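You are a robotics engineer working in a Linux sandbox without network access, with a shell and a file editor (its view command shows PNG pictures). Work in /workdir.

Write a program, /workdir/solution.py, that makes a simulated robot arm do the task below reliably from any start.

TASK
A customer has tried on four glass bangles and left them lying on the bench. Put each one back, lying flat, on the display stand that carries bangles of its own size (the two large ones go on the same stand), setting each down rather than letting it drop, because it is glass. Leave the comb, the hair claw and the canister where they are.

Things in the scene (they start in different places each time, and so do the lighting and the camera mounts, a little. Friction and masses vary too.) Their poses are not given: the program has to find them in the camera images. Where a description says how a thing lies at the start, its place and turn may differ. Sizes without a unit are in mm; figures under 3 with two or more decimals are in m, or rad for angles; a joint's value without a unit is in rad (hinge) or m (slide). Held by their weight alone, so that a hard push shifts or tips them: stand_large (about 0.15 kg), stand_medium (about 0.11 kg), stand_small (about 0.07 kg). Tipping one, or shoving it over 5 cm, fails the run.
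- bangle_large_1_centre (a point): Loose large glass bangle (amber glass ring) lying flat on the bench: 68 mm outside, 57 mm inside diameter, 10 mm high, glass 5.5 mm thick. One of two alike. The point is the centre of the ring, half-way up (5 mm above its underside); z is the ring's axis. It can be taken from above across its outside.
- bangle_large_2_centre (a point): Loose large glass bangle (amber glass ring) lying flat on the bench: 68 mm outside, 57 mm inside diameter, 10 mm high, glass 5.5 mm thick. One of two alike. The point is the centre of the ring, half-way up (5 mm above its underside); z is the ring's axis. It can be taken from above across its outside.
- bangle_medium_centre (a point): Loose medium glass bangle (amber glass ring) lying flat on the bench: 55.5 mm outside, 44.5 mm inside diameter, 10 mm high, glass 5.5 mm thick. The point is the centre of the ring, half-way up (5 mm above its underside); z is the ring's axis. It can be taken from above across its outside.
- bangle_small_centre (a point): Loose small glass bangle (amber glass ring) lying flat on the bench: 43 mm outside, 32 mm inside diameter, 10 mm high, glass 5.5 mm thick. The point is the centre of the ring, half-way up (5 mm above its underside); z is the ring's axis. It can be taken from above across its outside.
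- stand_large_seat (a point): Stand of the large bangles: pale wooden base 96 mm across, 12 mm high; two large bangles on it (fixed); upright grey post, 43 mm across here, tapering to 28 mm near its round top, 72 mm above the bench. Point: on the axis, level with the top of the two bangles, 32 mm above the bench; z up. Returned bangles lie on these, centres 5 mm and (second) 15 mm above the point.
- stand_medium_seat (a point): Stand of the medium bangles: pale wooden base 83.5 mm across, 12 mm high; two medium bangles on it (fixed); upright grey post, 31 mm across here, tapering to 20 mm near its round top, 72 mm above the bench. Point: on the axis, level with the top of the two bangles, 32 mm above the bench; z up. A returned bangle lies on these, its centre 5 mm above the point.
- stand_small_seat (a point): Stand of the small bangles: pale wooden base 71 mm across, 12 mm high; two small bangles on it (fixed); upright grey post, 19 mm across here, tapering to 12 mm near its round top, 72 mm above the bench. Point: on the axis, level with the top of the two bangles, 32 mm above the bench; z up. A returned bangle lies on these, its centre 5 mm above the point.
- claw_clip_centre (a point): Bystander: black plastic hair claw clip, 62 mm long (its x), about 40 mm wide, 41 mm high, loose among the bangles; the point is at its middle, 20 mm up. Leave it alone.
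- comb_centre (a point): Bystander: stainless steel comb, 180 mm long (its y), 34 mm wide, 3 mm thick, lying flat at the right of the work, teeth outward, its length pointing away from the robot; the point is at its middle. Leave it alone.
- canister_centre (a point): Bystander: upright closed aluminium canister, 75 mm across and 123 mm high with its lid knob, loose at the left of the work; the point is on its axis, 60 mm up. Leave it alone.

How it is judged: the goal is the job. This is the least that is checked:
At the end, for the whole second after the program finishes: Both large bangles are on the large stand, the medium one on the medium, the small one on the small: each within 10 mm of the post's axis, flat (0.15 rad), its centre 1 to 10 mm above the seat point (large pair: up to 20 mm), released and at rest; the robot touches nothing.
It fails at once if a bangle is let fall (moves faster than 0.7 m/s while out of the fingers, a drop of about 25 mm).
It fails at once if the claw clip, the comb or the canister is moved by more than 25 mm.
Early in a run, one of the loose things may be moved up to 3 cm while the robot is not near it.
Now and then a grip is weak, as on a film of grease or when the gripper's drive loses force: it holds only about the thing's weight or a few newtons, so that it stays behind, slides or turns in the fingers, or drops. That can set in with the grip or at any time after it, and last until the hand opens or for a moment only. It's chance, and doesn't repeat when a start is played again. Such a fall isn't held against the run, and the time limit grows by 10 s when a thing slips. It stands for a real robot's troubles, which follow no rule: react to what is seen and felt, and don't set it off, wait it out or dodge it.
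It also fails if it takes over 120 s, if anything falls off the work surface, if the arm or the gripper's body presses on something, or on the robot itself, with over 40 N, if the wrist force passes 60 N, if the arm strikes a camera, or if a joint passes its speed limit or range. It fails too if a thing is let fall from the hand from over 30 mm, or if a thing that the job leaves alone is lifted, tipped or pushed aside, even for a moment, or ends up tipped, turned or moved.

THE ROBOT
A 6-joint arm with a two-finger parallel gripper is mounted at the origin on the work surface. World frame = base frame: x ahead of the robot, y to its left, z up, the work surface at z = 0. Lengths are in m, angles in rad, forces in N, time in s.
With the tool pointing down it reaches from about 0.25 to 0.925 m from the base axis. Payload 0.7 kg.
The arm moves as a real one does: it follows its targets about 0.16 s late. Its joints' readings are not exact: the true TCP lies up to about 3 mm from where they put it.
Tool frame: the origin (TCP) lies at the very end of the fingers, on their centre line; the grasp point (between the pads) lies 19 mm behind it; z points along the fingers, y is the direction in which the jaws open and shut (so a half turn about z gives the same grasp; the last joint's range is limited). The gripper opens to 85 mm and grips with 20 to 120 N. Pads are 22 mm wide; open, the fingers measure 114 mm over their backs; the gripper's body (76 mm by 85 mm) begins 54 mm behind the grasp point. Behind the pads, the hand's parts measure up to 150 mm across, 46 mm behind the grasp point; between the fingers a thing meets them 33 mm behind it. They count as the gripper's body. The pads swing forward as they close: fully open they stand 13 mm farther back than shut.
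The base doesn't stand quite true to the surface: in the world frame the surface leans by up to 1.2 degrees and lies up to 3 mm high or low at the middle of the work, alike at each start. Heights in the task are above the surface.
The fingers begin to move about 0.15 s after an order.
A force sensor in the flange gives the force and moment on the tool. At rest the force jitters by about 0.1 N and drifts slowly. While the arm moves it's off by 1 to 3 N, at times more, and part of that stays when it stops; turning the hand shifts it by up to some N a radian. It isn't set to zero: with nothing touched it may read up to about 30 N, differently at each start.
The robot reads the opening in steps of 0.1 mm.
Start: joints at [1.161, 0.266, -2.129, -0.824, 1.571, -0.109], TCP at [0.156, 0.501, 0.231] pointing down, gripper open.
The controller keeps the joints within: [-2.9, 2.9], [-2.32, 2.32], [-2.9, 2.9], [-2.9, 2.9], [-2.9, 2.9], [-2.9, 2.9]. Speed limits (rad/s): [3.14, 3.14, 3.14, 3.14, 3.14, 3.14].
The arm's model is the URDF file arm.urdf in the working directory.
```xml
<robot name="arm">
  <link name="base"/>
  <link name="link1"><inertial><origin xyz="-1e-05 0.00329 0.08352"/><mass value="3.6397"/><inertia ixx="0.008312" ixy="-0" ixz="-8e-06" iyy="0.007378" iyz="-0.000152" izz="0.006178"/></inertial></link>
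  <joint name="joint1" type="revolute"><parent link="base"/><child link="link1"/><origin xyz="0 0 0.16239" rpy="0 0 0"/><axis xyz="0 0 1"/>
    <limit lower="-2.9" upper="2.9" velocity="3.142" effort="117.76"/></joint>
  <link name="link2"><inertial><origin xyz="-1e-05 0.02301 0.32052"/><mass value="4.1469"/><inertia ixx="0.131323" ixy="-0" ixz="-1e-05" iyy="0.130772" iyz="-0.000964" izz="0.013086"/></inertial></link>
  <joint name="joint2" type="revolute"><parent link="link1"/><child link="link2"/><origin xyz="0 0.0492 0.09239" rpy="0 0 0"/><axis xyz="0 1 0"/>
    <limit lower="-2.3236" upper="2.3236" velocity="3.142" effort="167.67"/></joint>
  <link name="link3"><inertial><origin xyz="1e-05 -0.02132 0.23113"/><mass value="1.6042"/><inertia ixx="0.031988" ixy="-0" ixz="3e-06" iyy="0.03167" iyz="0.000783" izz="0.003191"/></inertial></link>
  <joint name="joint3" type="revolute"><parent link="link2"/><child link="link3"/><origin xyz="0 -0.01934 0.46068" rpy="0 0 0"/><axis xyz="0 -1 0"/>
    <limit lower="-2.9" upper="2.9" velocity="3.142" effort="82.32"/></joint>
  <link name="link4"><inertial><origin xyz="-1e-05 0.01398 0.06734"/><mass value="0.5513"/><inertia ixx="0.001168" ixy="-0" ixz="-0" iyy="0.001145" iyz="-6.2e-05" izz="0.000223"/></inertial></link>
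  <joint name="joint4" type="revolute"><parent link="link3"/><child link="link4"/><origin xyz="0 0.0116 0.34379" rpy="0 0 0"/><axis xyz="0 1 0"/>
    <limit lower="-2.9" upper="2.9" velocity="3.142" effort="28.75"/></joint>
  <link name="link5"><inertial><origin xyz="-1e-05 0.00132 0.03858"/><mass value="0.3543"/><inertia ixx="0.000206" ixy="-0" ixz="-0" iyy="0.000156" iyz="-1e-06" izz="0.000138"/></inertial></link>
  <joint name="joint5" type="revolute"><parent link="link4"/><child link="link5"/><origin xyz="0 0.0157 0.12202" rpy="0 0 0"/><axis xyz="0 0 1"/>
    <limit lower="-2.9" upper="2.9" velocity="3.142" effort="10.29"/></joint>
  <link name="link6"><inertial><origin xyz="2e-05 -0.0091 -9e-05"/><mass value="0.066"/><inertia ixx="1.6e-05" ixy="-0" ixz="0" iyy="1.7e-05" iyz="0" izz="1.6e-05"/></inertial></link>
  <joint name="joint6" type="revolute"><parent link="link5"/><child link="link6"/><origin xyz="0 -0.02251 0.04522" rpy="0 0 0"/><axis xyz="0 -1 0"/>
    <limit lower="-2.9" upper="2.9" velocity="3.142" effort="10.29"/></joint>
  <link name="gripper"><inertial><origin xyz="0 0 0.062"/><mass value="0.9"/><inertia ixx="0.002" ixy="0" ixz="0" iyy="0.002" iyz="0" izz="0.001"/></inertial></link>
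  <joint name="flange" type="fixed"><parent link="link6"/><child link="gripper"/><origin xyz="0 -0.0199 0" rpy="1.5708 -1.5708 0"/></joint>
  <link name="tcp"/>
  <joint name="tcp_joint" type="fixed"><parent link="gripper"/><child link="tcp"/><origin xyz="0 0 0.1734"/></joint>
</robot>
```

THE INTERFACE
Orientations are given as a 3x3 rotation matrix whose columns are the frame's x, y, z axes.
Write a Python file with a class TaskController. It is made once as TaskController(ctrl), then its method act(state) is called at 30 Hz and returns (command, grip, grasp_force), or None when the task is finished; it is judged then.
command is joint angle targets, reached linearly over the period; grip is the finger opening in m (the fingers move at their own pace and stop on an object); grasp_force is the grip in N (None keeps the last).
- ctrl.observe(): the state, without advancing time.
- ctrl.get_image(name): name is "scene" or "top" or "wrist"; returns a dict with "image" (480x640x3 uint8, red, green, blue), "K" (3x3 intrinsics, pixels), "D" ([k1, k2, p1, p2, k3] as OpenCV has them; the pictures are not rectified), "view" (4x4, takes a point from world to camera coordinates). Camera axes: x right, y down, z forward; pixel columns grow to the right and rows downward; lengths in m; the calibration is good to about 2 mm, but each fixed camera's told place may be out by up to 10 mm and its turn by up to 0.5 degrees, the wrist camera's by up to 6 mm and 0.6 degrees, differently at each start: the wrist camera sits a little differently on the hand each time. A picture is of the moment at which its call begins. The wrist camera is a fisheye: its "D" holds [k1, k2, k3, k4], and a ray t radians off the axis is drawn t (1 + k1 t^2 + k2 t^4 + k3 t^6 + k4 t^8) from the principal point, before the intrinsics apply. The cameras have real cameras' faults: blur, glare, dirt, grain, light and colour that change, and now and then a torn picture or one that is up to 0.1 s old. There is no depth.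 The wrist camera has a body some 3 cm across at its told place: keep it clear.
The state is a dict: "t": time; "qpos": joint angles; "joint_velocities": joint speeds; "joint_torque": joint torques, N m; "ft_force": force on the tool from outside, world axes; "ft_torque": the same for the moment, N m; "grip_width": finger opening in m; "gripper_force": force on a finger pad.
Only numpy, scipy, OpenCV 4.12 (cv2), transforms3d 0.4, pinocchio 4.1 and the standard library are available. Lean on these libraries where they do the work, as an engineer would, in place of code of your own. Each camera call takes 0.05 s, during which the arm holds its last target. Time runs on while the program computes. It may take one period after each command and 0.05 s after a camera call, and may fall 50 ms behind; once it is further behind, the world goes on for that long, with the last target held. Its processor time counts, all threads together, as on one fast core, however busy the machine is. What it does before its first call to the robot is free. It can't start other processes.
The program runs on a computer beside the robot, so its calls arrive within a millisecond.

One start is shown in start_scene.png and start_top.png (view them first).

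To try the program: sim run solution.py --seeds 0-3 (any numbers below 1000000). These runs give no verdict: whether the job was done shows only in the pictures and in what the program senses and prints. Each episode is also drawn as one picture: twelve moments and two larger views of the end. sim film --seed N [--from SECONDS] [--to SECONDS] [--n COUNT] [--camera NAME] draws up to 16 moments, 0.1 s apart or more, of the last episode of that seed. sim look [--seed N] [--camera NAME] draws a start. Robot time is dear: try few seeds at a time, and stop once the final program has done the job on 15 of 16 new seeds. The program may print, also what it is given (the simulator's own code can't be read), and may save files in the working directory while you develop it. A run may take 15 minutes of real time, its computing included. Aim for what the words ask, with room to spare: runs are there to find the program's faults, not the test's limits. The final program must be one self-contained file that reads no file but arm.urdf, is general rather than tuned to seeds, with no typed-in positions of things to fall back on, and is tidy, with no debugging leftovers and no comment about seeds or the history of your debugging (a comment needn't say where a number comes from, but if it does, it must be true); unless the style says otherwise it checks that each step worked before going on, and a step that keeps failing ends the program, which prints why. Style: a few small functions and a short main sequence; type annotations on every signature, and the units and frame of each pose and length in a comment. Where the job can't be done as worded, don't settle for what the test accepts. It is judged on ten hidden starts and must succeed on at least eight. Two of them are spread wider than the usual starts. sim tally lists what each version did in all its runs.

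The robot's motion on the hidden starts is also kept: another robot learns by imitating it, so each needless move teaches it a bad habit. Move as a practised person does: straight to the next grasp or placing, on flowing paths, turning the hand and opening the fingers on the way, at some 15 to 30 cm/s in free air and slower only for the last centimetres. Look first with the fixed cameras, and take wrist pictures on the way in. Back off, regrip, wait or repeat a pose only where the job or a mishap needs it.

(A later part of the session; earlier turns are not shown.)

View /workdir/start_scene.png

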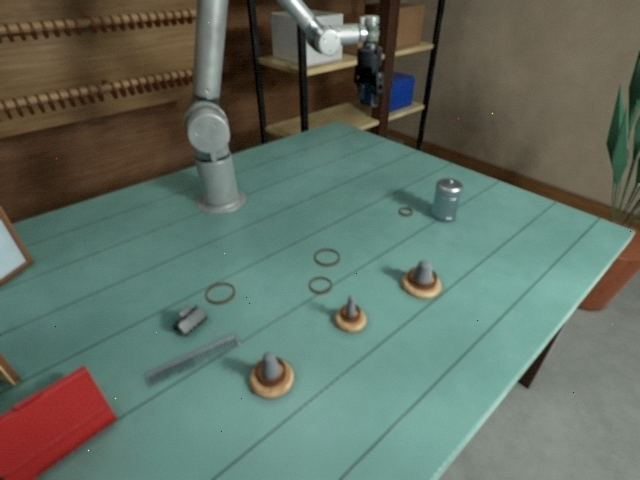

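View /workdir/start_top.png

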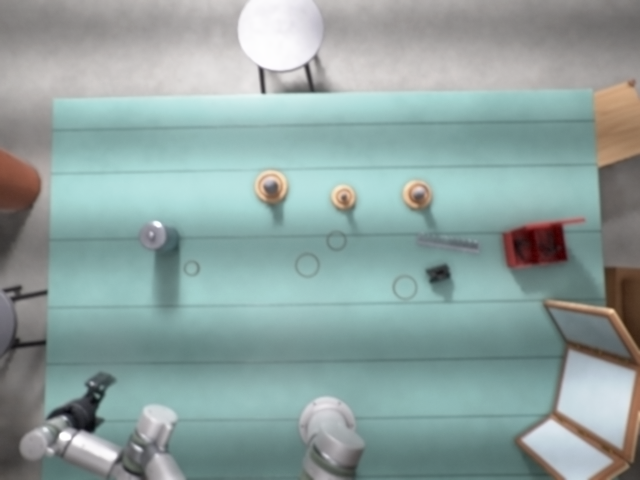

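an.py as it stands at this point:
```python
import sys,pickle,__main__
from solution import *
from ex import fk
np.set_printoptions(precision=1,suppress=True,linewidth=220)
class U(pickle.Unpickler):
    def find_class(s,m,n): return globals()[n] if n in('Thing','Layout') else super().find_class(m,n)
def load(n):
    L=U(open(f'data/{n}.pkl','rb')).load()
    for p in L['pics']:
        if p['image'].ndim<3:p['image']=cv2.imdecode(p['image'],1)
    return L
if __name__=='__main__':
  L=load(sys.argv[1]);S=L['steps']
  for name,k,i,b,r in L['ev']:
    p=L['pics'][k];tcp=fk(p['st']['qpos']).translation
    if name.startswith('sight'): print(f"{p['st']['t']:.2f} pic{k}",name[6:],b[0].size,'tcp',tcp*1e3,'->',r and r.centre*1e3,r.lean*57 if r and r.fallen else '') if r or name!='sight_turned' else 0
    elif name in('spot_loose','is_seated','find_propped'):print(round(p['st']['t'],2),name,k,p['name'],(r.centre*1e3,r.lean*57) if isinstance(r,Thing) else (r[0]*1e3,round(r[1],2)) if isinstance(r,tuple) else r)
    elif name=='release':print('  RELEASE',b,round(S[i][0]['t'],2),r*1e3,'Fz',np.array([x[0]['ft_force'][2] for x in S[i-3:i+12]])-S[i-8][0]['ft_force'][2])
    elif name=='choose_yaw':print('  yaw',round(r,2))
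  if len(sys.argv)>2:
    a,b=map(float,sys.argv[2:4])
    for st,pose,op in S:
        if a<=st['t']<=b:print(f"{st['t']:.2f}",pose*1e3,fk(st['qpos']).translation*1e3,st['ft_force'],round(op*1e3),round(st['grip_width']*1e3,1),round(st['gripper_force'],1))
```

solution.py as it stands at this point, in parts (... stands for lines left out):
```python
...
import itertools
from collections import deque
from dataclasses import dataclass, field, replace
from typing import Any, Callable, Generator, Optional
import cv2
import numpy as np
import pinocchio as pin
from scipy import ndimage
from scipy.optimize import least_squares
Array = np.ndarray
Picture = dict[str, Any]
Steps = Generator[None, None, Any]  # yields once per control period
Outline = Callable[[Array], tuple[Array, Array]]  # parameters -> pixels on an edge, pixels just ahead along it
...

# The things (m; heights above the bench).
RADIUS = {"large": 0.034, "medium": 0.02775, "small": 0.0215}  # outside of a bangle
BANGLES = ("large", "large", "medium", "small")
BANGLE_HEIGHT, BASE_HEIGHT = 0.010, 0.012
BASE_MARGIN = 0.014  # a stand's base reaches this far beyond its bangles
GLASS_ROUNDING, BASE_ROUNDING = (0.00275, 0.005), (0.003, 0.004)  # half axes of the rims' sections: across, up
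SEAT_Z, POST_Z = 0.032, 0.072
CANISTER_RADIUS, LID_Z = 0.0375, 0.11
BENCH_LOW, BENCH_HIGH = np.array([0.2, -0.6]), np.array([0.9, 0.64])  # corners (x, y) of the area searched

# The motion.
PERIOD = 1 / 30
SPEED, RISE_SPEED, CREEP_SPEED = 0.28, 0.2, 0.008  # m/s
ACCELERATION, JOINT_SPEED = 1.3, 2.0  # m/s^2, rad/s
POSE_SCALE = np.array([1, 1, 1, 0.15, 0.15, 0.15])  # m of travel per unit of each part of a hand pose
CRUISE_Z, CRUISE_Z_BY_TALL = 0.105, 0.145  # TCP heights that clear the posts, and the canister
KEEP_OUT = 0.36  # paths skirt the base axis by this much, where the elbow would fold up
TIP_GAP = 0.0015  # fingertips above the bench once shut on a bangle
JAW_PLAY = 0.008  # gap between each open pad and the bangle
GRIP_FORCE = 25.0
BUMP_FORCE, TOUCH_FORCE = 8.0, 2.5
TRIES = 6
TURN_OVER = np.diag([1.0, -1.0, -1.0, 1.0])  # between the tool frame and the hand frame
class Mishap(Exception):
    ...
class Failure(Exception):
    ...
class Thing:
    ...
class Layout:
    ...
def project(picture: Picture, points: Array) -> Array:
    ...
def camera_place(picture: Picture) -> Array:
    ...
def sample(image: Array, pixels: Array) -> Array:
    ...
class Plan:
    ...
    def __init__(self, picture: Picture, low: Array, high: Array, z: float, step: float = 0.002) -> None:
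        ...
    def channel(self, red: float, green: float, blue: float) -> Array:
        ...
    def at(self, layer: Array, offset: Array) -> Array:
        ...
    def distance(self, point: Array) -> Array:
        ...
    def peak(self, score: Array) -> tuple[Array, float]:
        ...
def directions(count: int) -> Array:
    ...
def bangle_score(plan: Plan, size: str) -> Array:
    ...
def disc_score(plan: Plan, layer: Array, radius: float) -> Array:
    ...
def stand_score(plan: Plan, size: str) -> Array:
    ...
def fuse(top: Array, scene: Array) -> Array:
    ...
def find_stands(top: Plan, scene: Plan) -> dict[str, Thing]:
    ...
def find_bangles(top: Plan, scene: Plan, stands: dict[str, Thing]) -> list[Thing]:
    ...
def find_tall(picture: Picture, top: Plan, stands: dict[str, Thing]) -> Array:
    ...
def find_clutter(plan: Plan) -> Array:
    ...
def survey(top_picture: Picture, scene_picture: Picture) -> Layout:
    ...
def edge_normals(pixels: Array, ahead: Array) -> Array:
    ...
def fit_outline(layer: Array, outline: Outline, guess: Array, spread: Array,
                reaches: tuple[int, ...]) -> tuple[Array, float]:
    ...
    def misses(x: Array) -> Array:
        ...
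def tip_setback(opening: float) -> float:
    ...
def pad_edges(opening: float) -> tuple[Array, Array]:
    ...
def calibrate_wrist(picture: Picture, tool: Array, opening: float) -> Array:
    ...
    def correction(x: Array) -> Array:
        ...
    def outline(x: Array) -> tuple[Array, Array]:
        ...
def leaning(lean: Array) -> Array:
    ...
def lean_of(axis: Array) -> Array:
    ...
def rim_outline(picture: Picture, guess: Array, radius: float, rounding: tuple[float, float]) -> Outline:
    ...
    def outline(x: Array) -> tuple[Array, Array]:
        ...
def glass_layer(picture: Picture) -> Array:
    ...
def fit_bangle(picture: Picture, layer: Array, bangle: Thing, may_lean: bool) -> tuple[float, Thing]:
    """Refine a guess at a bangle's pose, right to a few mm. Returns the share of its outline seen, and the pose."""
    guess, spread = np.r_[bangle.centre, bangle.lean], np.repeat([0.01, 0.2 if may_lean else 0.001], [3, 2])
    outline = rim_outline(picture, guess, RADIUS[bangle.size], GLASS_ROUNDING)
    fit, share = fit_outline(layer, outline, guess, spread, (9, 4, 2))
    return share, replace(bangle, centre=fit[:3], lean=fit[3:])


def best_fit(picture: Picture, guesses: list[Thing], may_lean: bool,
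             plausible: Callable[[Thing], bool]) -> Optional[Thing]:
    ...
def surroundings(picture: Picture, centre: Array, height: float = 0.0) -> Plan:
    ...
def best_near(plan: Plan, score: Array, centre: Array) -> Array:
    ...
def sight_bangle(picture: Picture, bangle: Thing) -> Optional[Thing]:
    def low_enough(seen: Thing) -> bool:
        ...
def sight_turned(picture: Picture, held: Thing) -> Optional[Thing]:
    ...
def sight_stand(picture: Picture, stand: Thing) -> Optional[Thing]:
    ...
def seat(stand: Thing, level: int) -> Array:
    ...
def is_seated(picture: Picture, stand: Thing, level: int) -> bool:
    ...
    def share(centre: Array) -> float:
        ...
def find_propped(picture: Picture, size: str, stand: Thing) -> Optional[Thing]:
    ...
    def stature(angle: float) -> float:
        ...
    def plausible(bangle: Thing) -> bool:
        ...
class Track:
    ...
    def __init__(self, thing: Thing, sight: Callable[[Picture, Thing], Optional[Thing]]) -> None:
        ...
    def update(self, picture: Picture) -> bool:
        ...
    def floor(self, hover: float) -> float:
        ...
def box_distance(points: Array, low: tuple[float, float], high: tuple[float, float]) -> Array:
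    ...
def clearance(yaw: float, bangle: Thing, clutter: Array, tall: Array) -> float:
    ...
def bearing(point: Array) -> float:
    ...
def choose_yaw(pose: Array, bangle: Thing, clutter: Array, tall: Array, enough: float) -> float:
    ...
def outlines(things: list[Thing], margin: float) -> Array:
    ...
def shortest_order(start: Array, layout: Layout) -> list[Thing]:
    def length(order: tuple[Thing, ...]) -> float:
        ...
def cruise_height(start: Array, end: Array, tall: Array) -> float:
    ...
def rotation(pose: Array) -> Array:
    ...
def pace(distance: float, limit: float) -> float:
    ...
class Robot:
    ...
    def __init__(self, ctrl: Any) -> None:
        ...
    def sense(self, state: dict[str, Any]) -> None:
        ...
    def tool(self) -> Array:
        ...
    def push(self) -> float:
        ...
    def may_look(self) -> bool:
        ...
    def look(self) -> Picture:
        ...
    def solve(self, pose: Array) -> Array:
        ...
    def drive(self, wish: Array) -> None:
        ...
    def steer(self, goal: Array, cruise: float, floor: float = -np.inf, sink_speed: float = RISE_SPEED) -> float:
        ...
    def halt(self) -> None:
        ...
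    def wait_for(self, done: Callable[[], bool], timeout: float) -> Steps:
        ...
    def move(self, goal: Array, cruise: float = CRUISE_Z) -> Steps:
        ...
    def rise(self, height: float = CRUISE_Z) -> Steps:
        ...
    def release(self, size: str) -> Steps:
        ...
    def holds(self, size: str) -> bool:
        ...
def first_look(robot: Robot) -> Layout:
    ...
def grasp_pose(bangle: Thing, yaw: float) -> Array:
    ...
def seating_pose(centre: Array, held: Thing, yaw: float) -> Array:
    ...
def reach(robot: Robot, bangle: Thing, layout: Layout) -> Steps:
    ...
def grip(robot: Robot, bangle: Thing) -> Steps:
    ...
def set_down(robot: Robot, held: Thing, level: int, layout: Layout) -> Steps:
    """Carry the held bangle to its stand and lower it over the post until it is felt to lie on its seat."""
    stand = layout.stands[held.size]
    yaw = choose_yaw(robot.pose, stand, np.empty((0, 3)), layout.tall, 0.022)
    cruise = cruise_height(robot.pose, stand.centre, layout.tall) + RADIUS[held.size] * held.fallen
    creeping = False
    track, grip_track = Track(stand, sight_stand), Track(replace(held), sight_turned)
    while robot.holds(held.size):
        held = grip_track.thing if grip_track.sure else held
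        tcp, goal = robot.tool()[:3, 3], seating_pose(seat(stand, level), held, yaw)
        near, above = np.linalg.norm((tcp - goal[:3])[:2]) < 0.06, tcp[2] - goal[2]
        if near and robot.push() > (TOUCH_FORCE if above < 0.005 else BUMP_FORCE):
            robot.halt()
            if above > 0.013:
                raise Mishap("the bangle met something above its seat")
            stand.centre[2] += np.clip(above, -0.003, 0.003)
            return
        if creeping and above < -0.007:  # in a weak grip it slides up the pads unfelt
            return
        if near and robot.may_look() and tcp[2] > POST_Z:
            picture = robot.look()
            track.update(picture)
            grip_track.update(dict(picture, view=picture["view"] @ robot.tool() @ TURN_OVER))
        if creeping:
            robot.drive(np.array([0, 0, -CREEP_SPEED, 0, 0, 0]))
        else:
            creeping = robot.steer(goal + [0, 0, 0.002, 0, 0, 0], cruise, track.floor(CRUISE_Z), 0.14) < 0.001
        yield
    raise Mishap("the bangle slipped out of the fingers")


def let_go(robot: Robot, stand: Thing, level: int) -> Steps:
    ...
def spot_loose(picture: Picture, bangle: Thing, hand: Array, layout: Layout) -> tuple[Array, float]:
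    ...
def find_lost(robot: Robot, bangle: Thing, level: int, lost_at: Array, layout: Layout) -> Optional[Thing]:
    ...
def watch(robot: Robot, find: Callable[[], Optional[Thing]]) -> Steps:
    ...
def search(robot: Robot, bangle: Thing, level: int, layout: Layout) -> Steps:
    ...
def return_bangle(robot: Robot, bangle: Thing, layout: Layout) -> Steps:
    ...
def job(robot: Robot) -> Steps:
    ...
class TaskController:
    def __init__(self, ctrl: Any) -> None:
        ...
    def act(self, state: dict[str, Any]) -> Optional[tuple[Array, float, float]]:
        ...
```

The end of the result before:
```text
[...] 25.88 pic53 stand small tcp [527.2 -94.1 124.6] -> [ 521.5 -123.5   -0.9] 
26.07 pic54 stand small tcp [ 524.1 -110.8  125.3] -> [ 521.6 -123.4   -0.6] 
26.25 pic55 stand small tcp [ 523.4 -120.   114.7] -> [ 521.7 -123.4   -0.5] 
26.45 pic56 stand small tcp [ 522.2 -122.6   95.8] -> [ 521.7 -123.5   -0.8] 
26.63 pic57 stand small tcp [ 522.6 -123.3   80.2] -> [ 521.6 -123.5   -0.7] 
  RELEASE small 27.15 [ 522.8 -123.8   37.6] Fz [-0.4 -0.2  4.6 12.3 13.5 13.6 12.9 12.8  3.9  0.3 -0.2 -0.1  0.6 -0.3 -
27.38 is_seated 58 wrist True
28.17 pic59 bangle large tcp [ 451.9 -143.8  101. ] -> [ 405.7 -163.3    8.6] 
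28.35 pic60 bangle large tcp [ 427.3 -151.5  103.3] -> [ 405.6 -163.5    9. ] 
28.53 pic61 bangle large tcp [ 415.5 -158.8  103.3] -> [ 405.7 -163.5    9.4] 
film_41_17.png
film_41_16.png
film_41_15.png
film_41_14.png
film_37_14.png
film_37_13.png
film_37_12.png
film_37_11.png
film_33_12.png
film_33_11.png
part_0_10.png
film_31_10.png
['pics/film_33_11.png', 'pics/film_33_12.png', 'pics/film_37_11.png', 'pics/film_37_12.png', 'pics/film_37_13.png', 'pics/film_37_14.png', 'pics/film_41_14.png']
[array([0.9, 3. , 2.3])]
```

```bash
cd /workdir; python3 - <<'E'
import cv2,numpy as np
rows=[]
for f in('33_11','37_11','33_12','37_12','37_13','37_14'):
    i=cv2.imread(f'pics/film_{f}.png');a=i[60:200,40:260];b=i[510:650,940:1160]
    rows.append(cv2.resize(np.hstack([a,b]),None,fx=2.1,fy=2.1,interpolation=cv2.INTER_CUBIC))
cv2.imwrite('o.png',np.vstack([np.hstack(rows[i:i+2]) for i in(0,2,4)]))
E
cat > t9.py <<'E'
from an import *
import glob,os
data=[]
for f in sorted(glob.glob('data/r*.pkl')):
  n=os.path.basename(f)[:-4]
  try:L=load(n)
  except Exception:continue
  C=[e[4] for e in L['ev'] if e[0]=='calibrate_wrist'][-1]
  for name,k,i,b,r in L['ev']:
    p=L['pics'][k]
    if name=='sight_bangle' and r and np.linalg.norm(r.lean)<.01:
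        z=fk(p['st']['qpos']).translation[2]
        if z<.085:data.append((n,dict(image=p['image'],K=p['K'],D=p['D'],view=C@p['view']),r.size,r.centre,z))
pickle.dump(data,open('rings.pkl','wb'));print(len(data))
E
python3 t9.py
```

View /workdir/o.png

```text
216
```

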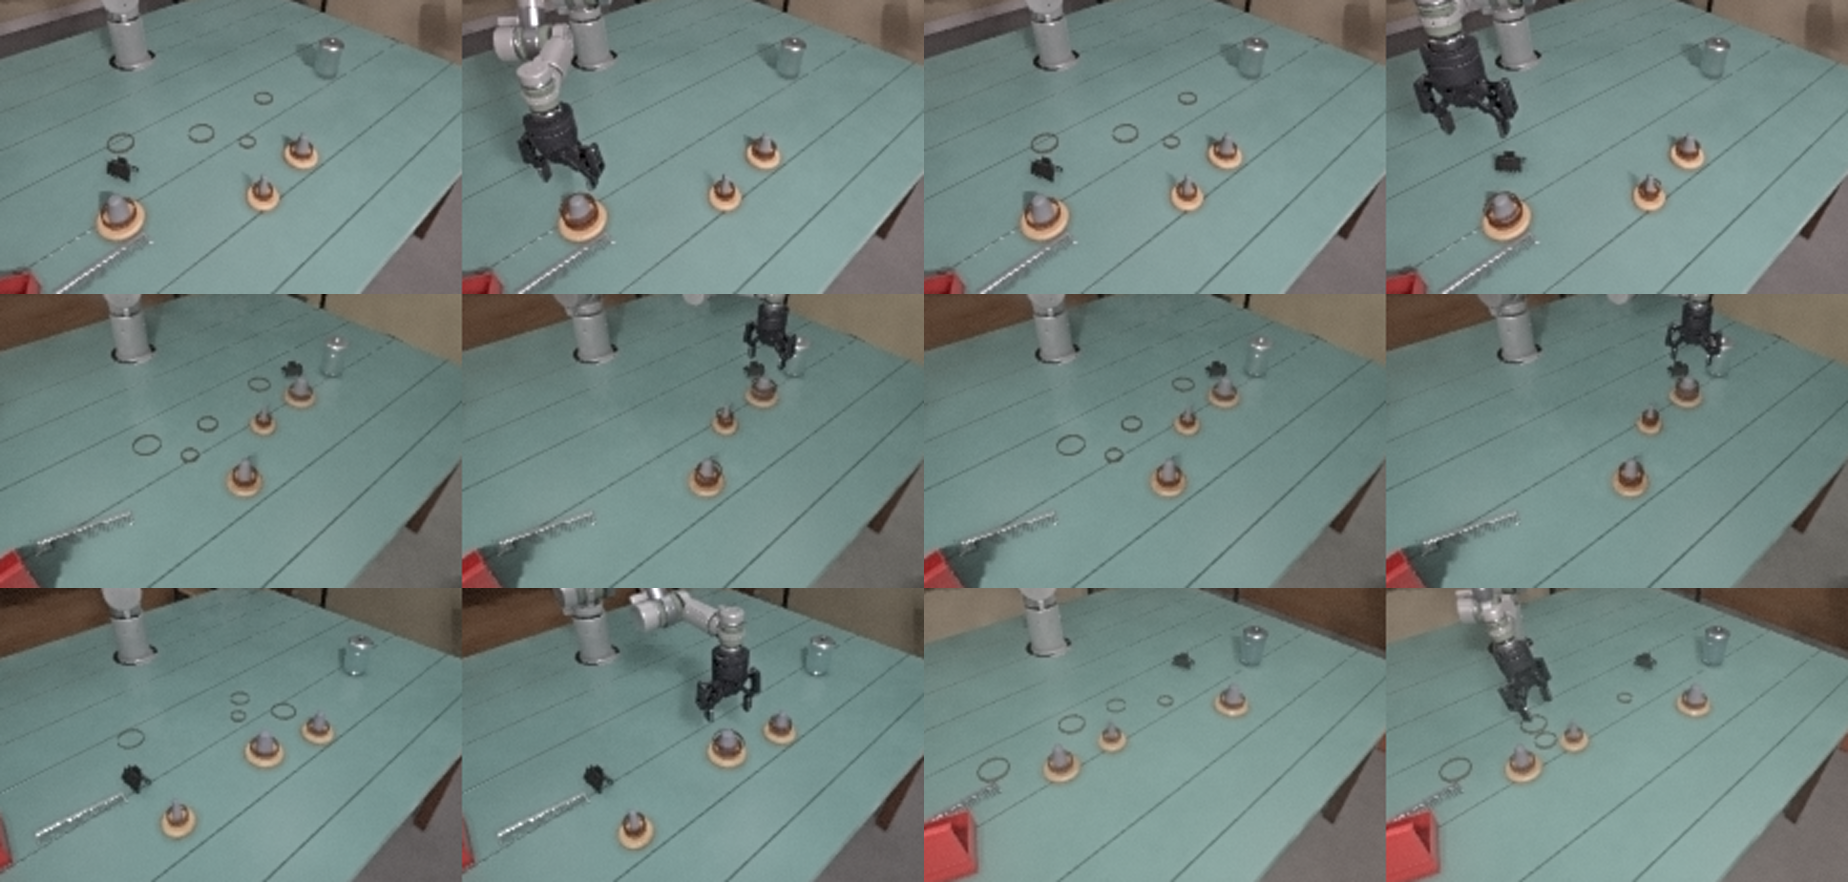

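```bash
cd /workdir; sim film --seed 11 --from 21.6 --to 23.1 --n 12 --camera scene; cat > t10.py <<'E'
from an import *
data=pickle.load(open('rings.pkl','rb'))
def both(p,g,R,inset,rin):
    o=rim_outline(p,g[:5],R,GLASS_ROUNDING);i=rim_outline(p,g[:5],R-inset,rin)
    def f(x):
        a,b=o(x[:5]);c,d=i(x[:5]);P=np.vstack([a,c]);A=np.vstack([b,2*c-d]);n=edge_normals(P,A)*x[5]
        return P+n,A+n
    return f
def rep(name,Z):
    Z=np.array(Z);X=np.array([[1,d[3][0]-.5,d[3][1]] for d in data]);s=least_squares(lambda w:X@w-Z[:,0],np.zeros(3),loss='soft_l1',f_scale=.5);r=-s.fun
    runs=sorted({d[0] for d in data});N=np.array([d[0] for d in data]);Sz=np.array([d[2] for d in data])
    print(name,'plane',s.x,'mad',round(np.median(abs(r))*1.48,2),'size',np.array([np.median(r[Sz==k]) for k in RADIUS]),'runs',np.array([np.median(r[N==k]) for k in runs]),'small max',np.sort(r[Sz=='small'])[[0,1,2,-3,-2,-1]],np.median(Z[:,1:],0))
    return r
Z=[]
for n,p,sz,c,z in data:
    s,b=fit_bangle(p,glass_layer(p),Thing(sz,c),False);Z.append([b.centre[2]*1e3,s*100])
rep('outer',Z)
for inset,rin in((.003,(-.00275,-.005)),(.003,(-.00275,.005)),(.0025,(-.001,-.002))):
  Z=[]
  for n,p,sz,c,z in data:
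    g=np.r_[c,0,0,0];f,s=fit_outline(glass_layer(p),both(p,g,RADIUS[sz],inset,rin),g,np.array([.01,.01,.01,.001,.001,2]),(4,3,2));Z.append([f[2]*1e3,s*100,f[5],*((f[:2]-c[:2])*1e3)])
  rep((inset,rin),Z)
E
OMP_NUM_THREADS=1 python3 t10.py
```

```text
picture: /workdir/pics/part_1_11.png
outer plane [  6.6 -16.9  -3.8] mad 0.8 size [-0.1  0.3 -0. ] runs [-0.3  0.  -1.6  0.  -1.3 -0.3 -0.2 -0.6  0.1  0.2  0.6  1.  -0.3 -0.8  1.   0.6 -0.1 -0.8  1.5  1.1  0.   0.4] small max [-9.8 -6.8 -2.   2.8  3.3  3.8] [100.]
(0.003, (-0.00275, -0.005)) plane [10.6 -7.1 -5.6] mad 5.55 size [-0.1  1.3 -1.3] runs [-6.4 -2.6 -2.8 -2.6 -2.5 -6.1  3.  -5.8 -2.8 -4.9 -3.  -5.7 -1.5 -4.   5.8  0.5  0.9  1.6  4.2  4.7  3.2  1.3] small max [-8.8 -8.2 -7.2  7.6  9.7 11.4] [51.6 -1.3  1.2 -0. ]
(0.003, (-0.00275, 0.005)) plane [10.6 -7.1 -5.6] mad 5.55 size [-0.1  1.3 -1.3] runs [-6.4 -2.6 -2.8 -2.6 -2.5 -6.1  3.  -5.8 -2.8 -4.9 -3.  -5.7 -1.5 -4.   5.8  0.5  0.9  1.6  4.2  4.7  3.2  1.3] small max [-8.8 -8.2 -7.2  7.6  9.7 11.4] [51.6 -1.3  1.2 -0. ]
(0.0025, (-0.001, -0.002)) plane [ -1.2 -18.9  -4.2] mad 1.72 size [ 0.9 -0.  -2.7] runs [-0.9 -0.  -0.1 -0.4  0.4 -0.1 -1.  -0.1 -0.4 -0.4  0.2  0.5 -0.3 -0.6 -0.2  0.5  0.   0.   0.7  0.7 -0.8  0.9] small max [-13.3  -9.4  -4.7  -0.6  -0.5   0.2] [81.2  2.1 -2.8 -0.1]
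```

View /workdir/pics/part_1_11.png

```bash
cd /workdir; cat > t11.py <<'E'
from an import *
data=pickle.load(open('rings.pkl','rb'))
F=[];Z=[]
for n,p,sz,c,z in data:
    lay=glass_layer(p);s,b=fit_bangle(p,lay,Thing(sz,c),False);g=np.r_[b.centre,0,0]
    a,ah=rim_outline(p,g,RADIUS[sz],GLASS_ROUNDING)(g);nn=edge_normals(a,ah);st=np.arange(-14,9,.25)
    pr=np.median(sample(lay,a[:,None]+st[:,None]*nn[:,None]),0);out=pr[-6:].mean();dep=out-pr.min();gr=np.gradient(pr,.25)
    rpx=np.linalg.norm(a-a.mean(0),axis=1).mean();rng=np.linalg.norm(camera_place(p)-c)
    F.append([dep/gr.max(),st[pr.argmin()],dep,rng/rpx*1e3,rng]);Z.append(b.centre[2]*1e3)
F=np.array(F);Z=np.array(Z);X=np.array([[1,d[3][0]-.5,d[3][1]] for d in data]);N=np.array([d[0] for d in data]);runs=sorted(set(N));Sz=np.array([d[2] for d in data])
np.set_printoptions(precision=2)
print('width',np.array([np.median(F[N==k,0]) for k in runs]));print('min at',np.array([np.median(F[N==k,1]) for k in runs]));print('depth',np.array([np.median(F[N==k,2]) for k in runs]))
for name,E in(('none',np.zeros((len(Z),0))),('k',F[:,3:4]),('width',np.c_[F[:,3]*F[:,0],F[:,3]]),('min',np.c_[F[:,3]*F[:,1],F[:,3]]),('dep',np.c_[F[:,3]*F[:,2],F[:,3]])):
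    A=np.c_[X,E];s=least_squares(lambda w:A@w-Z,np.zeros(A.shape[1]),loss='soft_l1',f_scale=.5);r=-s.fun
    print(name,s.x,'mad',round(np.median(abs(r))*1.48,2),np.array([np.median(r[N==k]) for k in runs]),np.sort(r)[-5:])
E
OMP_NUM_THREADS=1 python3 t11.py
```

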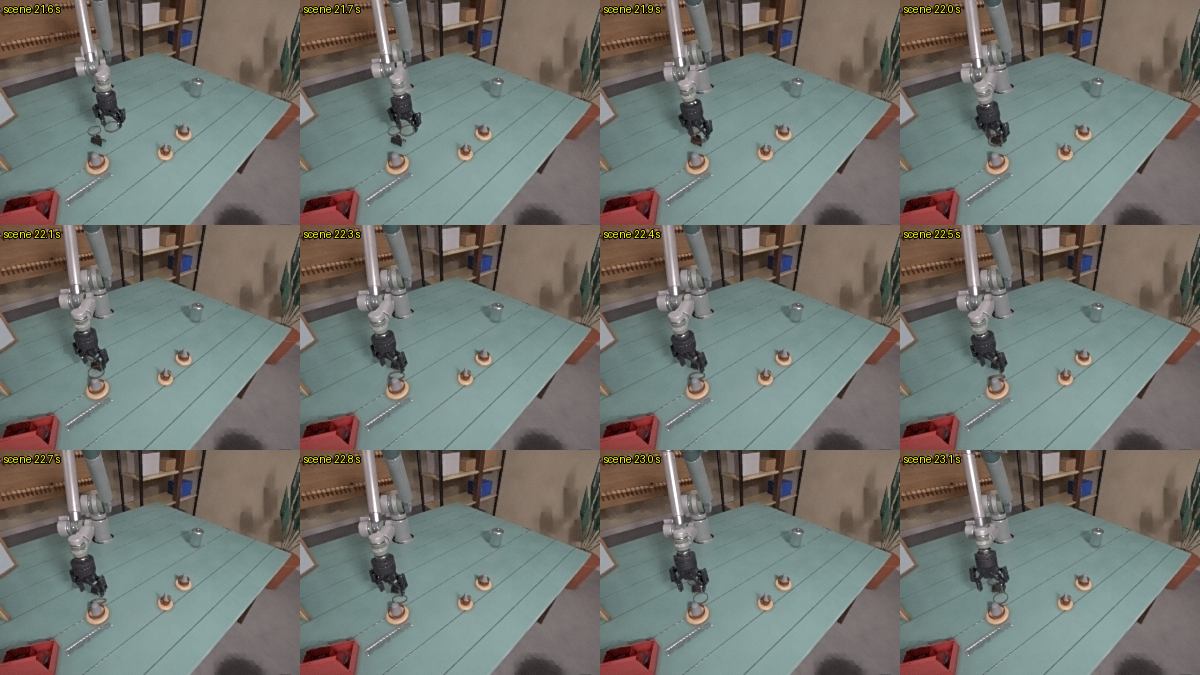

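```text
width [4.88 4.8  3.94 4.67 4.   4.62 4.53 4.62 4.51 4.36 4.76 4.72 4.67 4.6  4.61 4.84 4.39 4.48 4.42 4.7  4.41 4.52]
min at [-2.75 -3.   -2.38 -3.   -2.5  -3.   -2.75 -2.75 -2.62 -2.75 -3.   -2.88 -2.75 -2.62 -2.75 -3.   -2.75 -2.75 -3.   -2.75 -2.75 -2.75]
depth [0.86 0.81 0.51 0.8  0.52 0.86 0.79 0.75 0.69 0.77 0.75 0.76 0.78 0.8  0.77 0.69 0.83 0.68 0.57 0.72 0.82 0.75]
none [  6.59 -16.87  -3.76] mad 0.8 [-0.31  0.   -1.59  0.01 -1.26 -0.28 -0.18 -0.6   0.13  0.17  0.59  0.98 -0.34 -0.78  1.03  0.63 -0.06 -0.76  1.48  1.15  0.02  0.43] [2.43 2.77 3.06 3.34 3.83]
k [  5.95 -17.03  -3.81   0.16] mad 0.81 [-0.25  0.04 -1.53  0.1  -1.13 -0.35 -0.33 -0.61  0.07  0.16  0.52  0.87 -0.28 -0.81  0.96  0.56 -0.06 -0.68  1.35  1.21  0.02  0.48] [2.26 2.7  2.92 3.   3.58]
width [  5.76 -16.78  -3.97   0.15  -0.48] mad 0.74 [-0.39 -0.06 -1.12  0.03 -0.82 -0.29 -0.44 -0.56  0.12  0.23  0.46  0.75 -0.22 -0.78  0.96  0.43  0.16 -0.56  1.51  0.97 -0.01  0.38] [2.64 2.81 2.95 3.08 4.04]
min [  5.85 -16.87  -3.71  -0.14  -0.21] mad 0.83 [-0.37 -0.1  -1.39  0.   -1.04 -0.35 -0.32 -0.58  0.15  0.15  0.48  0.86 -0.4  -0.81  0.99  0.32  0.   -0.7   1.29  1.13  0.05  0.46] [2.28 2.68 2.95 3.19 3.53]
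dep [  6.09 -18.2   -3.78  -0.75   0.71] mad 0.69 [-0.09  0.05 -2.16  0.09 -1.82 -0.21 -0.28 -0.71 -0.03  0.08  0.47  0.82 -0.3  -0.65  0.85  0.43  0.1  -0.54  0.73  1.21  0.04  0.34] [1.76 1.84 2.16 2.27 2.35]
```

```bash
cd /workdir; python3 - <<'E'
s=open('solution.py').read()
def rep(a,b,n=1):
    global s
    assert s.count(a)==n,(a,s.count(a))
    s=s.replace(a,b)
rep("    outline = rim_outline(picture, guess, RADIUS[bangle.size], GLASS_ROUNDING)","    outline = rim_outline(picture, guess, RADIUS[bangle.size] + BLUR_MARGIN, GLASS_ROUNDING)")
rep("SEAT_Z, POST_Z","BLUR_MARGIN = 0.0002  # a thin ring looks this much wider than it is\nSEAT_Z, POST_Z")
rep("goal + [0, 0, 0.002, 0, 0, 0]","goal + [0, 0, 0.001, 0, 0, 0]")
rep("above < 0.005 else","above < 0.006 else")
open('solution.py','w').write(s)
E
awk 'length>120{print FILENAME": "FNR}' solution.py; wc -l solution.py; sed -n '/^class Track/,$p' solution.py
```

```text
solution.py: 203
845 solution.py
class Track:
    """Keeps a thing's pose up to date from wrist pictures. Two sightings must agree, as a picture may be stale."""

    def __init__(self, thing: Thing, sight: Callable[[Picture, Thing], Optional[Thing]]) -> None:
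        self.thing, self.sight = thing, sight
        self.sightings: list[Thing] = []
        self.sure, self.pictures = False, 0

    def update(self, picture: Picture) -> bool:
        """True if the picture bears out an earlier one."""
        self.pictures += 1
        seen = self.sight(picture, self.thing)
        if seen is None:
            return False
        self.sightings.append(seen)
        agreeing = [s for s in self.sightings
                    if np.linalg.norm(s.centre - seen.centre) < 0.003 and np.linalg.norm(s.lean - seen.lean) < 0.1]
        if len(agreeing) > 1 or not self.sure:
            weights = 2.0 ** np.arange(len(agreeing))
            self.thing.centre = np.average([s.centre for s in agreeing], axis=0, weights=weights)
            self.thing.lean = np.average([s.lean for s in agreeing], axis=0, weights=weights)
            self.sure = len(agreeing) > 1
        return len(agreeing) > 1

    def floor(self, hover: float) -> float:
        """The lowest the TCP may go (m): the hover height, until the thing is made out."""
        if not self.sure and self.pictures > 12:
            raise Mishap("the wrist camera cannot make out the target")
        return -np.inf if self.sure else hover


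# ---------------------------------------------------------------- planning

def box_distance(points: Array, low: tuple[float, float], high: tuple[float, float]) -> Array:
    return np.linalg.norm(np.maximum(np.maximum(np.subtract(low, points), points - high), 0), axis=-1)


def clearance(yaw: float, bangle: Thing, clutter: Array, tall: Array) -> float:
    """Room (m) at a grasp: from the open fingers to the clutter, and from hand and camera to tall things."""
    to_hand = pin.exp3(np.array([0, 0, yaw]))[:2, :2]
    radius, local = RADIUS[bangle.size], (tall - bangle.centre[:2]) @ to_hand
    body = np.min([box_distance(local, (-0.04, -0.08), (0.04, 0.08)), box_distance(local, (0, -0.03), (0.11, 0.03))])
    fingers = box_distance(np.abs((clutter[:, :2] - bangle.centre[:2]) @ to_hand),
                           (0, radius), (0.014, radius + JAW_PLAY + 0.015))
    off_level = abs(bangle.lean @ to_hand[:, 0])  # a leaning bangle is taken across its level diameter
    return float(np.min(fingers + clutter[:, 2], initial=min(body - 0.01, 0.025 - 0.25 * off_level)))


def bearing(point: Array) -> float:
    return float(np.arctan2(point[1], point[0]))


def choose_yaw(pose: Array, bangle: Thing, clutter: Array, tall: Array, enough: float) -> float:
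    """The yaw with enough room (m), or the most room, that asks least turning of the wrist from the given pose."""
    distance = np.linalg.norm(clutter[:, :2] - bangle.centre[:2], axis=1) - RADIUS[bangle.size]
    clutter = clutter[(distance > 0.005) & (distance < 0.05)]
    unturned = pose[3] - bearing(pose) + bearing(bangle.centre)
    yaws = unturned + np.arange(-40, 41) * 0.09
    yaws = yaws[np.abs(yaws - bearing(bangle.centre)) < 1.75]
    return max(yaws, key=lambda yaw: min(clearance(yaw, bangle, clutter, tall), enough)
               - 0.003 * abs(yaw - unturned))


def outlines(things: list[Thing], margin: float) -> Array:
    """Clutter rows for the rims of things whose radius is their bangle size's plus a margin (m)."""
    rims = [thing.centre[:2] + directions(48) * (RADIUS[thing.size] + margin) for thing in things]
    return np.pad(np.reshape(rims, (-1, 2)), ((0, 0), (0, 1)))


def shortest_order(start: Array, layout: Layout) -> list[Thing]:
    def length(order: tuple[Thing, ...]) -> float:
        stops = [start[:3]] + [t.centre for bangle in order for t in (bangle, layout.stands[bangle.size])]
        return float(np.linalg.norm(np.diff(stops, axis=0), axis=1).sum())

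    return list(min(itertools.permutations(layout.bangles), key=length))


def cruise_height(start: Array, end: Array, tall: Array) -> float:
    """The TCP's height (m) for travel between two points."""
    passing = np.linalg.norm(np.linspace(start[:2], end[:2], 30)[:, None] - tall, axis=2).min()
    return CRUISE_Z_BY_TALL if passing < 0.095 else CRUISE_Z


# ---------------------------------------------------------------- the robot

def rotation(pose: Array) -> Array:
    """The hand frame's orientation in the world at a hand pose."""
    return leaning(pose[4:]) @ pin.exp3(np.array([0, 0, pose[3]]))


def pace(distance: float, limit: float) -> float:
    """The speed (m/s) from which the hand brakes gently to rest in a distance (m)."""
    return min(limit, np.sqrt(1.2 * distance + 0.05 ** 2) - 0.05)


class Robot:
    """Holds the commands, turns wishes for the hand's motion into joint targets, and reads the sensors."""

    def __init__(self, ctrl: Any) -> None:
        self.ctrl = ctrl
        self.model = pin.buildModelFromUrdf("arm.urdf")
        self.data, self.tcp = self.model.createData(), self.model.getFrameId("tcp")
        self.state = ctrl.observe()
        self.joints, self.opening = np.array(self.state["qpos"]), 0.085
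        tool = self.tool()
        self.pose = np.r_[tool[:3, 3], bearing(tool[:3, 0]), 0, 0]  # the commanded hand pose
        self.velocity = np.zeros(6)  # of the pose times POSE_SCALE, m/s
        self.lifts: deque[float] = deque(maxlen=10)  # recent upward forces on the tool, N
        self.wrist_correction, self.last_look = np.eye(4), -np.inf

    def sense(self, state: dict[str, Any]) -> None:
        self.state = state
        self.lifts.append(state["ft_force"][2])

    def tool(self) -> Array:
        """The measured tool frame in the world, 4x4."""
        pin.framesForwardKinematics(self.model, self.data, np.asarray(self.state["qpos"]))
        return self.data.oMf[self.tcp].homogeneous

    def push(self) -> float:
        """The rise in upward force (N) over the last third of a second, which the sensor's drift does not reach."""
        return self.lifts[-1] - float(np.median(self.lifts))

    def may_look(self) -> bool:
        return self.state["t"] > self.last_look + 0.17

    def look(self) -> Picture:
        picture, self.last_look = self.ctrl.get_image("wrist"), self.state["t"]
        return dict(picture, view=self.wrist_correction @ picture["view"])

    def solve(self, pose: Array) -> Array:
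        """Joint angles for a hand pose near the commanded one."""
        joints, goal = self.joints, pin.SE3(rotation(pose) @ TURN_OVER[:3, :3], pose[:3])
        for _ in range(3):
            jacobian = pin.computeFrameJacobian(self.model, self.data, joints, self.tcp)
            pin.framesForwardKinematics(self.model, self.data, joints)
            joints = joints + np.linalg.solve(jacobian, pin.log6(self.data.oMf[self.tcp].actInv(goal)).vector)
        return joints

    def drive(self, wish: Array) -> None:
        """Advance the command one period at a velocity (scaled pose, m/s), within the arm's limits."""
        change = wish - self.velocity
        self.velocity += change / max(1.0, np.linalg.norm(change) / (ACCELERATION * PERIOD))
        joints = self.solve(self.pose + self.velocity / POSE_SCALE * PERIOD)
        self.velocity /= max(1.0, np.abs(joints - self.joints).max() / (JOINT_SPEED * PERIOD))
        self.pose = self.pose + self.velocity / POSE_SCALE * PERIOD
        self.joints = self.solve(self.pose)
        if np.any(np.abs(self.joints) > self.model.upperPositionLimit - 0.005):
            raise Failure("the target is out of the arm's reach")

    def steer(self, goal: Array, cruise: float, floor: float = -np.inf, sink_speed: float = RISE_SPEED) -> float:
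        """One period along an arc to a hand pose: up to the cruise height, across, and down as the hand lines up,
        but not below the floor (TCP heights, m). Returns the distance left (m)."""
        gap = (goal - self.pose) * POSE_SCALE
        across = gap * [1, 1, 0, 1, 1, 1]
        distance, z = np.linalg.norm(across) + 1e-9, self.pose[2]
        aim = min(goal[2] + 7 * max(distance - 0.001, 0), np.clip(z, cruise, cruise + 0.3 * distance))
        aim = max(aim if distance > 0.012 else min(aim, z), goal[2], min(floor, z))
        wish = across / distance * pace(distance, SPEED) * (distance < 0.012 or z > min(aim, cruise) - 0.045)
        wish[2] = np.sign(aim - z) * pace(abs(aim - z), RISE_SPEED if aim > z else sink_speed)
        outward = self.pose[:2] / np.linalg.norm(self.pose[:2])
        room = np.linalg.norm(self.pose[:2]) - min(KEEP_OUT, np.linalg.norm(goal[:2]) - 0.01)
        wish[:2] += outward * max(-wish[:2] @ outward - pace(max(room, 0), SPEED), 0)
        self.drive(wish / max(1.0, np.linalg.norm(wish) / SPEED))
        return float(np.linalg.norm(gap))

    def halt(self) -> None:
        """Stop pressing: command the height at which the hand is."""
        self.pose[2] = self.tool()[2, 3]
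        self.velocity[:] = 0
        self.drive(np.zeros(6))

    def wait_for(self, done: Callable[[], bool], timeout: float) -> Steps:
        """Come to rest until something holds; False if it does not within the timeout (s)."""
        end = self.state["t"] + timeout
        while not done() and self.state["t"] < end:
            self.drive(np.zeros(6))
            yield
        return done()

    def move(self, goal: Array, cruise: float = CRUISE_Z) -> Steps:
        """Go to a hand pose and let the arm catch up with its command."""
        while self.steer(goal, cruise) > 0.002:
            yield
        yield from self.wait_for(lambda: np.linalg.norm(self.tool()[:3, 3] - self.pose[:3]) < 0.004, 0.5)

    def rise(self, height: float = CRUISE_Z) -> Steps:
        yield from self.wait_for(lambda: not self.velocity.any(), 0.5)
        yield from self.move(np.r_[self.pose[:2], max(self.pose[2], height), self.pose[3:]])

    def release(self, size: str) -> Steps:
        self.opening = 2 * (RADIUS[size] + JAW_PLAY)
        if not (yield from self.wait_for(lambda: self.state["grip_width"] > self.opening - JAW_PLAY, 1.5)):
            raise Failure("the fingers do not open")

    def holds(self, size: str) -> bool:
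        return self.opening < 2 * RADIUS[size] and abs(self.state["grip_width"] - 2 * RADIUS[size]) < 0.004


# ---------------------------------------------------------------- the job

def first_look(robot: Robot) -> Layout:
    """Calibrate the wrist camera and find everything."""
    for _ in range(TRIES):
        try:
            wrist, top, scene = (robot.ctrl.get_image(name) for name in ("wrist", "top", "scene"))
            robot.wrist_correction = calibrate_wrist(wrist, robot.tool(), robot.state["grip_width"])
            return survey(top, scene)
        except Mishap as mishap:
            reason = mishap
    raise Failure(reason)


def grasp_pose(bangle: Thing, yaw: float) -> Array:
    """The hand pose at which the shut fingertips end just above the bangle's underside.
    The hand leans with the bangle; a steep lean is shared between taking it and setting it down."""
    depth = BANGLE_HEIGHT / 2 - TIP_GAP + tip_setback(2 * RADIUS[bangle.size])
    lean = bangle.lean * np.clip(0.3 / (np.linalg.norm(bangle.lean) + 1e-9), 0.5, 1)
    return np.r_[bangle.centre - leaning(lean)[:, 2] * depth, yaw, lean]


def seating_pose(centre: Array, held: Thing, yaw: float) -> Array:
    """The hand pose that brings a held bangle (hand frame) level to a centre (world, m)."""
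    pose = np.r_[centre, yaw, -pin.exp3(np.array([0, 0, yaw]))[:2, :2] @ held.lean]
    pose[:3] -= rotation(pose) @ held.centre
    return pose


def reach(robot: Robot, bangle: Thing, layout: Layout) -> Steps:
    """Bring the open fingers down round a bangle, looking at it and at the room beside it on the way."""
    others = np.vstack([outlines([b for b in layout.bangles if b is not bangle], 0),
                        outlines(list(layout.stands.values()), BASE_MARGIN)])
    yaw = choose_yaw(robot.pose, bangle, np.vstack([layout.clutter, others]), layout.tall, 0.022)
    cruise, track = cruise_height(robot.pose, bangle.centre, layout.tall), Track(bangle, sight_bangle)
    while robot.steer(grasp_pose(bangle, yaw), cruise, track.floor(POST_Z + 0.01)) > 0.001:
        yield
        tcp, was_sure = robot.tool()[:3, 3], track.sure
        if tcp[2] > POST_Z:
            robot.opening = 2 * (RADIUS[bangle.size] + JAW_PLAY)
        if np.linalg.norm((tcp - bangle.centre)[:2]) > 0.055:
            continue
        if robot.push() > BUMP_FORCE:
            robot.halt()
            raise Mishap("the fingers met something on the way down")
        if robot.may_look() and (tcp[2] > bangle.centre[2] + 0.03 or not track.sure):
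            picture = robot.look()
            if track.update(picture) and not was_sure:
                clutter = find_clutter(surroundings(picture, bangle.centre))
                yaw = choose_yaw(grasp_pose(bangle, yaw), bangle, clutter, layout.tall, 0.006)


def grip(robot: Robot, bangle: Thing) -> Steps:
    """Shut the fingers on a bangle. Returns it in the hand frame."""
    robot.opening = 2 * RADIUS[bangle.size] - 0.012
    yield from robot.wait_for(lambda: robot.holds(bangle.size) and robot.state["gripper_force"] > GRIP_FORCE / 2, 0.8)
    if not robot.holds(bangle.size):
        raise Mishap("the fingers did not shut on the bangle")
    to_hand = np.linalg.inv(robot.tool() @ TURN_OVER)
    centre, axis = (to_hand @ np.r_[bangle.centre, 1])[:3], to_hand[:3, :3] @ leaning(bangle.lean)[:, 2]
    return replace(bangle, centre=centre * [1, 0, 1], lean=lean_of(axis) * [0, 1])  # the pads centre and square it


def set_down(robot: Robot, held: Thing, level: int, layout: Layout) -> Steps:
    """Carry the held bangle to its stand and lower it over the post until it is felt to lie on its seat."""
    stand = layout.stands[held.size]
    yaw = choose_yaw(robot.pose, stand, np.empty((0, 3)), layout.tall, 0.022)
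    cruise = cruise_height(robot.pose, stand.centre, layout.tall) + RADIUS[held.size] * held.fallen
    creeping = False
    track, grip_track = Track(stand, sight_stand), Track(replace(held), sight_turned)
    while robot.holds(held.size):
        held = grip_track.thing if grip_track.sure else held
        tcp, goal = robot.tool()[:3, 3], seating_pose(seat(stand, level), held, yaw)
        near, above = np.linalg.norm((tcp - goal[:3])[:2]) < 0.06, tcp[2] - goal[2]
        if near and robot.push() > (TOUCH_FORCE if above < 0.006 else BUMP_FORCE):
            robot.halt()
            if above > 0.013:
                raise Mishap("the bangle met something above its seat")
            stand.centre[2] += np.clip(above, -0.003, 0.003)
            return
        if creeping and above < -0.007:  # in a weak grip it slides up the pads unfelt
            return
        if near and robot.may_look() and tcp[2] > POST_Z:
            picture = robot.look()
            track.update(picture)
            grip_track.update(dict(picture, view=picture["view"] @ robot.tool() @ TURN_OVER))
        if creeping:
            robot.drive(np.array([0, 0, -CREEP_SPEED, 0, 0, 0]))
        else:
            creeping = robot.steer(goal + [0, 0, 0.001, 0, 0, 0], cruise, track.floor(CRUISE_Z), 0.14) < 0.001
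        yield
    raise Mishap("the bangle slipped out of the fingers")


def let_go(robot: Robot, stand: Thing, level: int) -> Steps:
    """Open the fingers and see, as the hand starts to rise, that the bangle stays on its seat."""
    yield from robot.release(stand.size)
    above = np.r_[robot.pose[:2], CRUISE_Z, robot.pose[3:]]
    while not (robot.may_look() and is_seated(robot.look(), stand, level)):
        if robot.steer(above, CRUISE_Z) < 0.001:
            raise Mishap("the bangle is not seen on its seat")
        yield


def spot_loose(picture: Picture, bangle: Thing, hand: Array, layout: Layout) -> tuple[Array, float]:
    """The likeliest place (world, m) of a lost bangle in a picture, and its score. Near the hand is likelier."""
    plan, eye = Plan(picture, BENCH_LOW, BENCH_HIGH, BANGLE_HEIGHT / 2), camera_place(picture)
    score = bangle_score(plan, bangle.size) - 0.3 * plan.distance(hand)
    for stand in layout.stands.values():
        score[plan.distance(eye + (stand.centre - eye) * eye[2] / (eye[2] - 0.022)) < 0.03] = -1
    for other in layout.bangles:
        if other is not bangle and other.size == bangle.size:
            score[plan.distance(other.centre) < 0.045] = -1
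    return plan.peak(score)


def find_lost(robot: Robot, bangle: Thing, level: int, lost_at: Array, layout: Layout) -> Optional[Thing]:
    """Where a lost bangle is, if a camera shows it: on the bench, against a stand, or on its seat (not fallen)."""
    wrist = robot.look()
    centre, score = spot_loose(wrist, bangle, lost_at, layout)
    if score > 0.5:
        return Thing(bangle.size, centre, fallen=True)
    for stand in layout.stands.values():
        seen = np.linalg.norm((stand.centre - lost_at)[:2]) < 0.15 and sight_stand(wrist, stand)
        if seen and (propped := find_propped(wrist, bangle.size, seen)):
            return propped
        if seen and seen.size == bangle.size and is_seated(wrist, seen, level):
            return Thing(bangle.size, seat(seen, level))
    spots = [spot_loose(robot.ctrl.get_image(name), bangle, lost_at, layout) for name in ("scene", "top")]
    centre, score = max(spots, key=lambda spot: spot[1])
    return Thing(bangle.size, centre, fallen=True) if score > 0.4 else None


def watch(robot: Robot, find: Callable[[], Optional[Thing]]) -> Steps:
    """Look until two looks agree, since a fallen bangle may still bounce or roll. Returns what was found."""
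    before = find()
    for _ in range(8):
        yield from robot.wait_for(robot.may_look, 1.0)
        now = find()
        if not (now or before) or (now and before and np.linalg.norm(now.centre - before.centre) < 0.004):
            return now
        before = now
    return None


def search(robot: Robot, bangle: Thing, level: int, layout: Layout) -> Steps:
    """Look for a bangle that is not where it should be, from higher and then farther back while it is not seen.
    True if it has landed on its own seat; otherwise its pose is updated."""
    lost_at = robot.tool()[:3, 3]
    by_stand = any(np.linalg.norm((lost_at - stand.centre)[:2]) < 0.07 for stand in layout.stands.values())
    yield from robot.release(bangle.size)
    yield from robot.rise(CRUISE_Z if by_stand else 0.06)
    here = np.r_[robot.pose[:4], 0, 0]
    high = here + [0, 0, 0.1, 0, 0, 0]
    back = np.r_[high[:2] * max(0.4 / np.linalg.norm(high[:2]), 0.7), high[2:]]
    for vantage in (here, high, back):
        yield from robot.move(vantage)
        found = yield from watch(robot, lambda: find_lost(robot, bangle, level, lost_at, layout))
        if found:
            bangle.centre, bangle.lean, bangle.fallen = found.centre, found.lean, True
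            return not found.fallen
    raise Failure(f"the {bangle.size} bangle is lost from sight")


def return_bangle(robot: Robot, bangle: Thing, layout: Layout) -> Steps:
    level = BANGLES.count(bangle.size) - sum(b.size == bangle.size for b in layout.bangles)
    for _ in range(TRIES):
        try:
            if not robot.holds(bangle.size):
                yield from reach(robot, bangle, layout)
                held = yield from grip(robot, bangle)
            yield from set_down(robot, held, level, layout)
            yield from let_go(robot, layout.stands[bangle.size], level)
            return
        except Mishap as mishap:
            print(f"{robot.state['t']:.1f} s, {bangle.size} bangle: {mishap}")
        if robot.holds(bangle.size):
            yield from robot.rise()
        elif (yield from search(robot, bangle, level, layout)):
            return
    raise Failure(f"the {bangle.size} bangle is not back after {TRIES} tries")


def job(robot: Robot) -> Steps:
    layout = first_look(robot)
    for bangle in shortest_order(robot.pose, layout):
        yield from return_bangle(robot, bangle, layout)
        layout.bangles.remove(bangle)
    yield from robot.rise()
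    print(f"{robot.state['t']:.1f} s: all bangles are back")


class TaskController:
    def __init__(self, ctrl: Any) -> None:
        self.robot = Robot(ctrl)
        self.steps = job(self.robot)

    def act(self, state: dict[str, Any]) -> Optional[tuple[Array, float, float]]:
        self.robot.sense(state)
        try:
            next(self.steps)
        except StopIteration:
            return None
        except Failure as failure:
            print(f"Stopped: {failure}")
            return None
        return self.robot.joints, self.robot.opening, GRIP_FORCE
```

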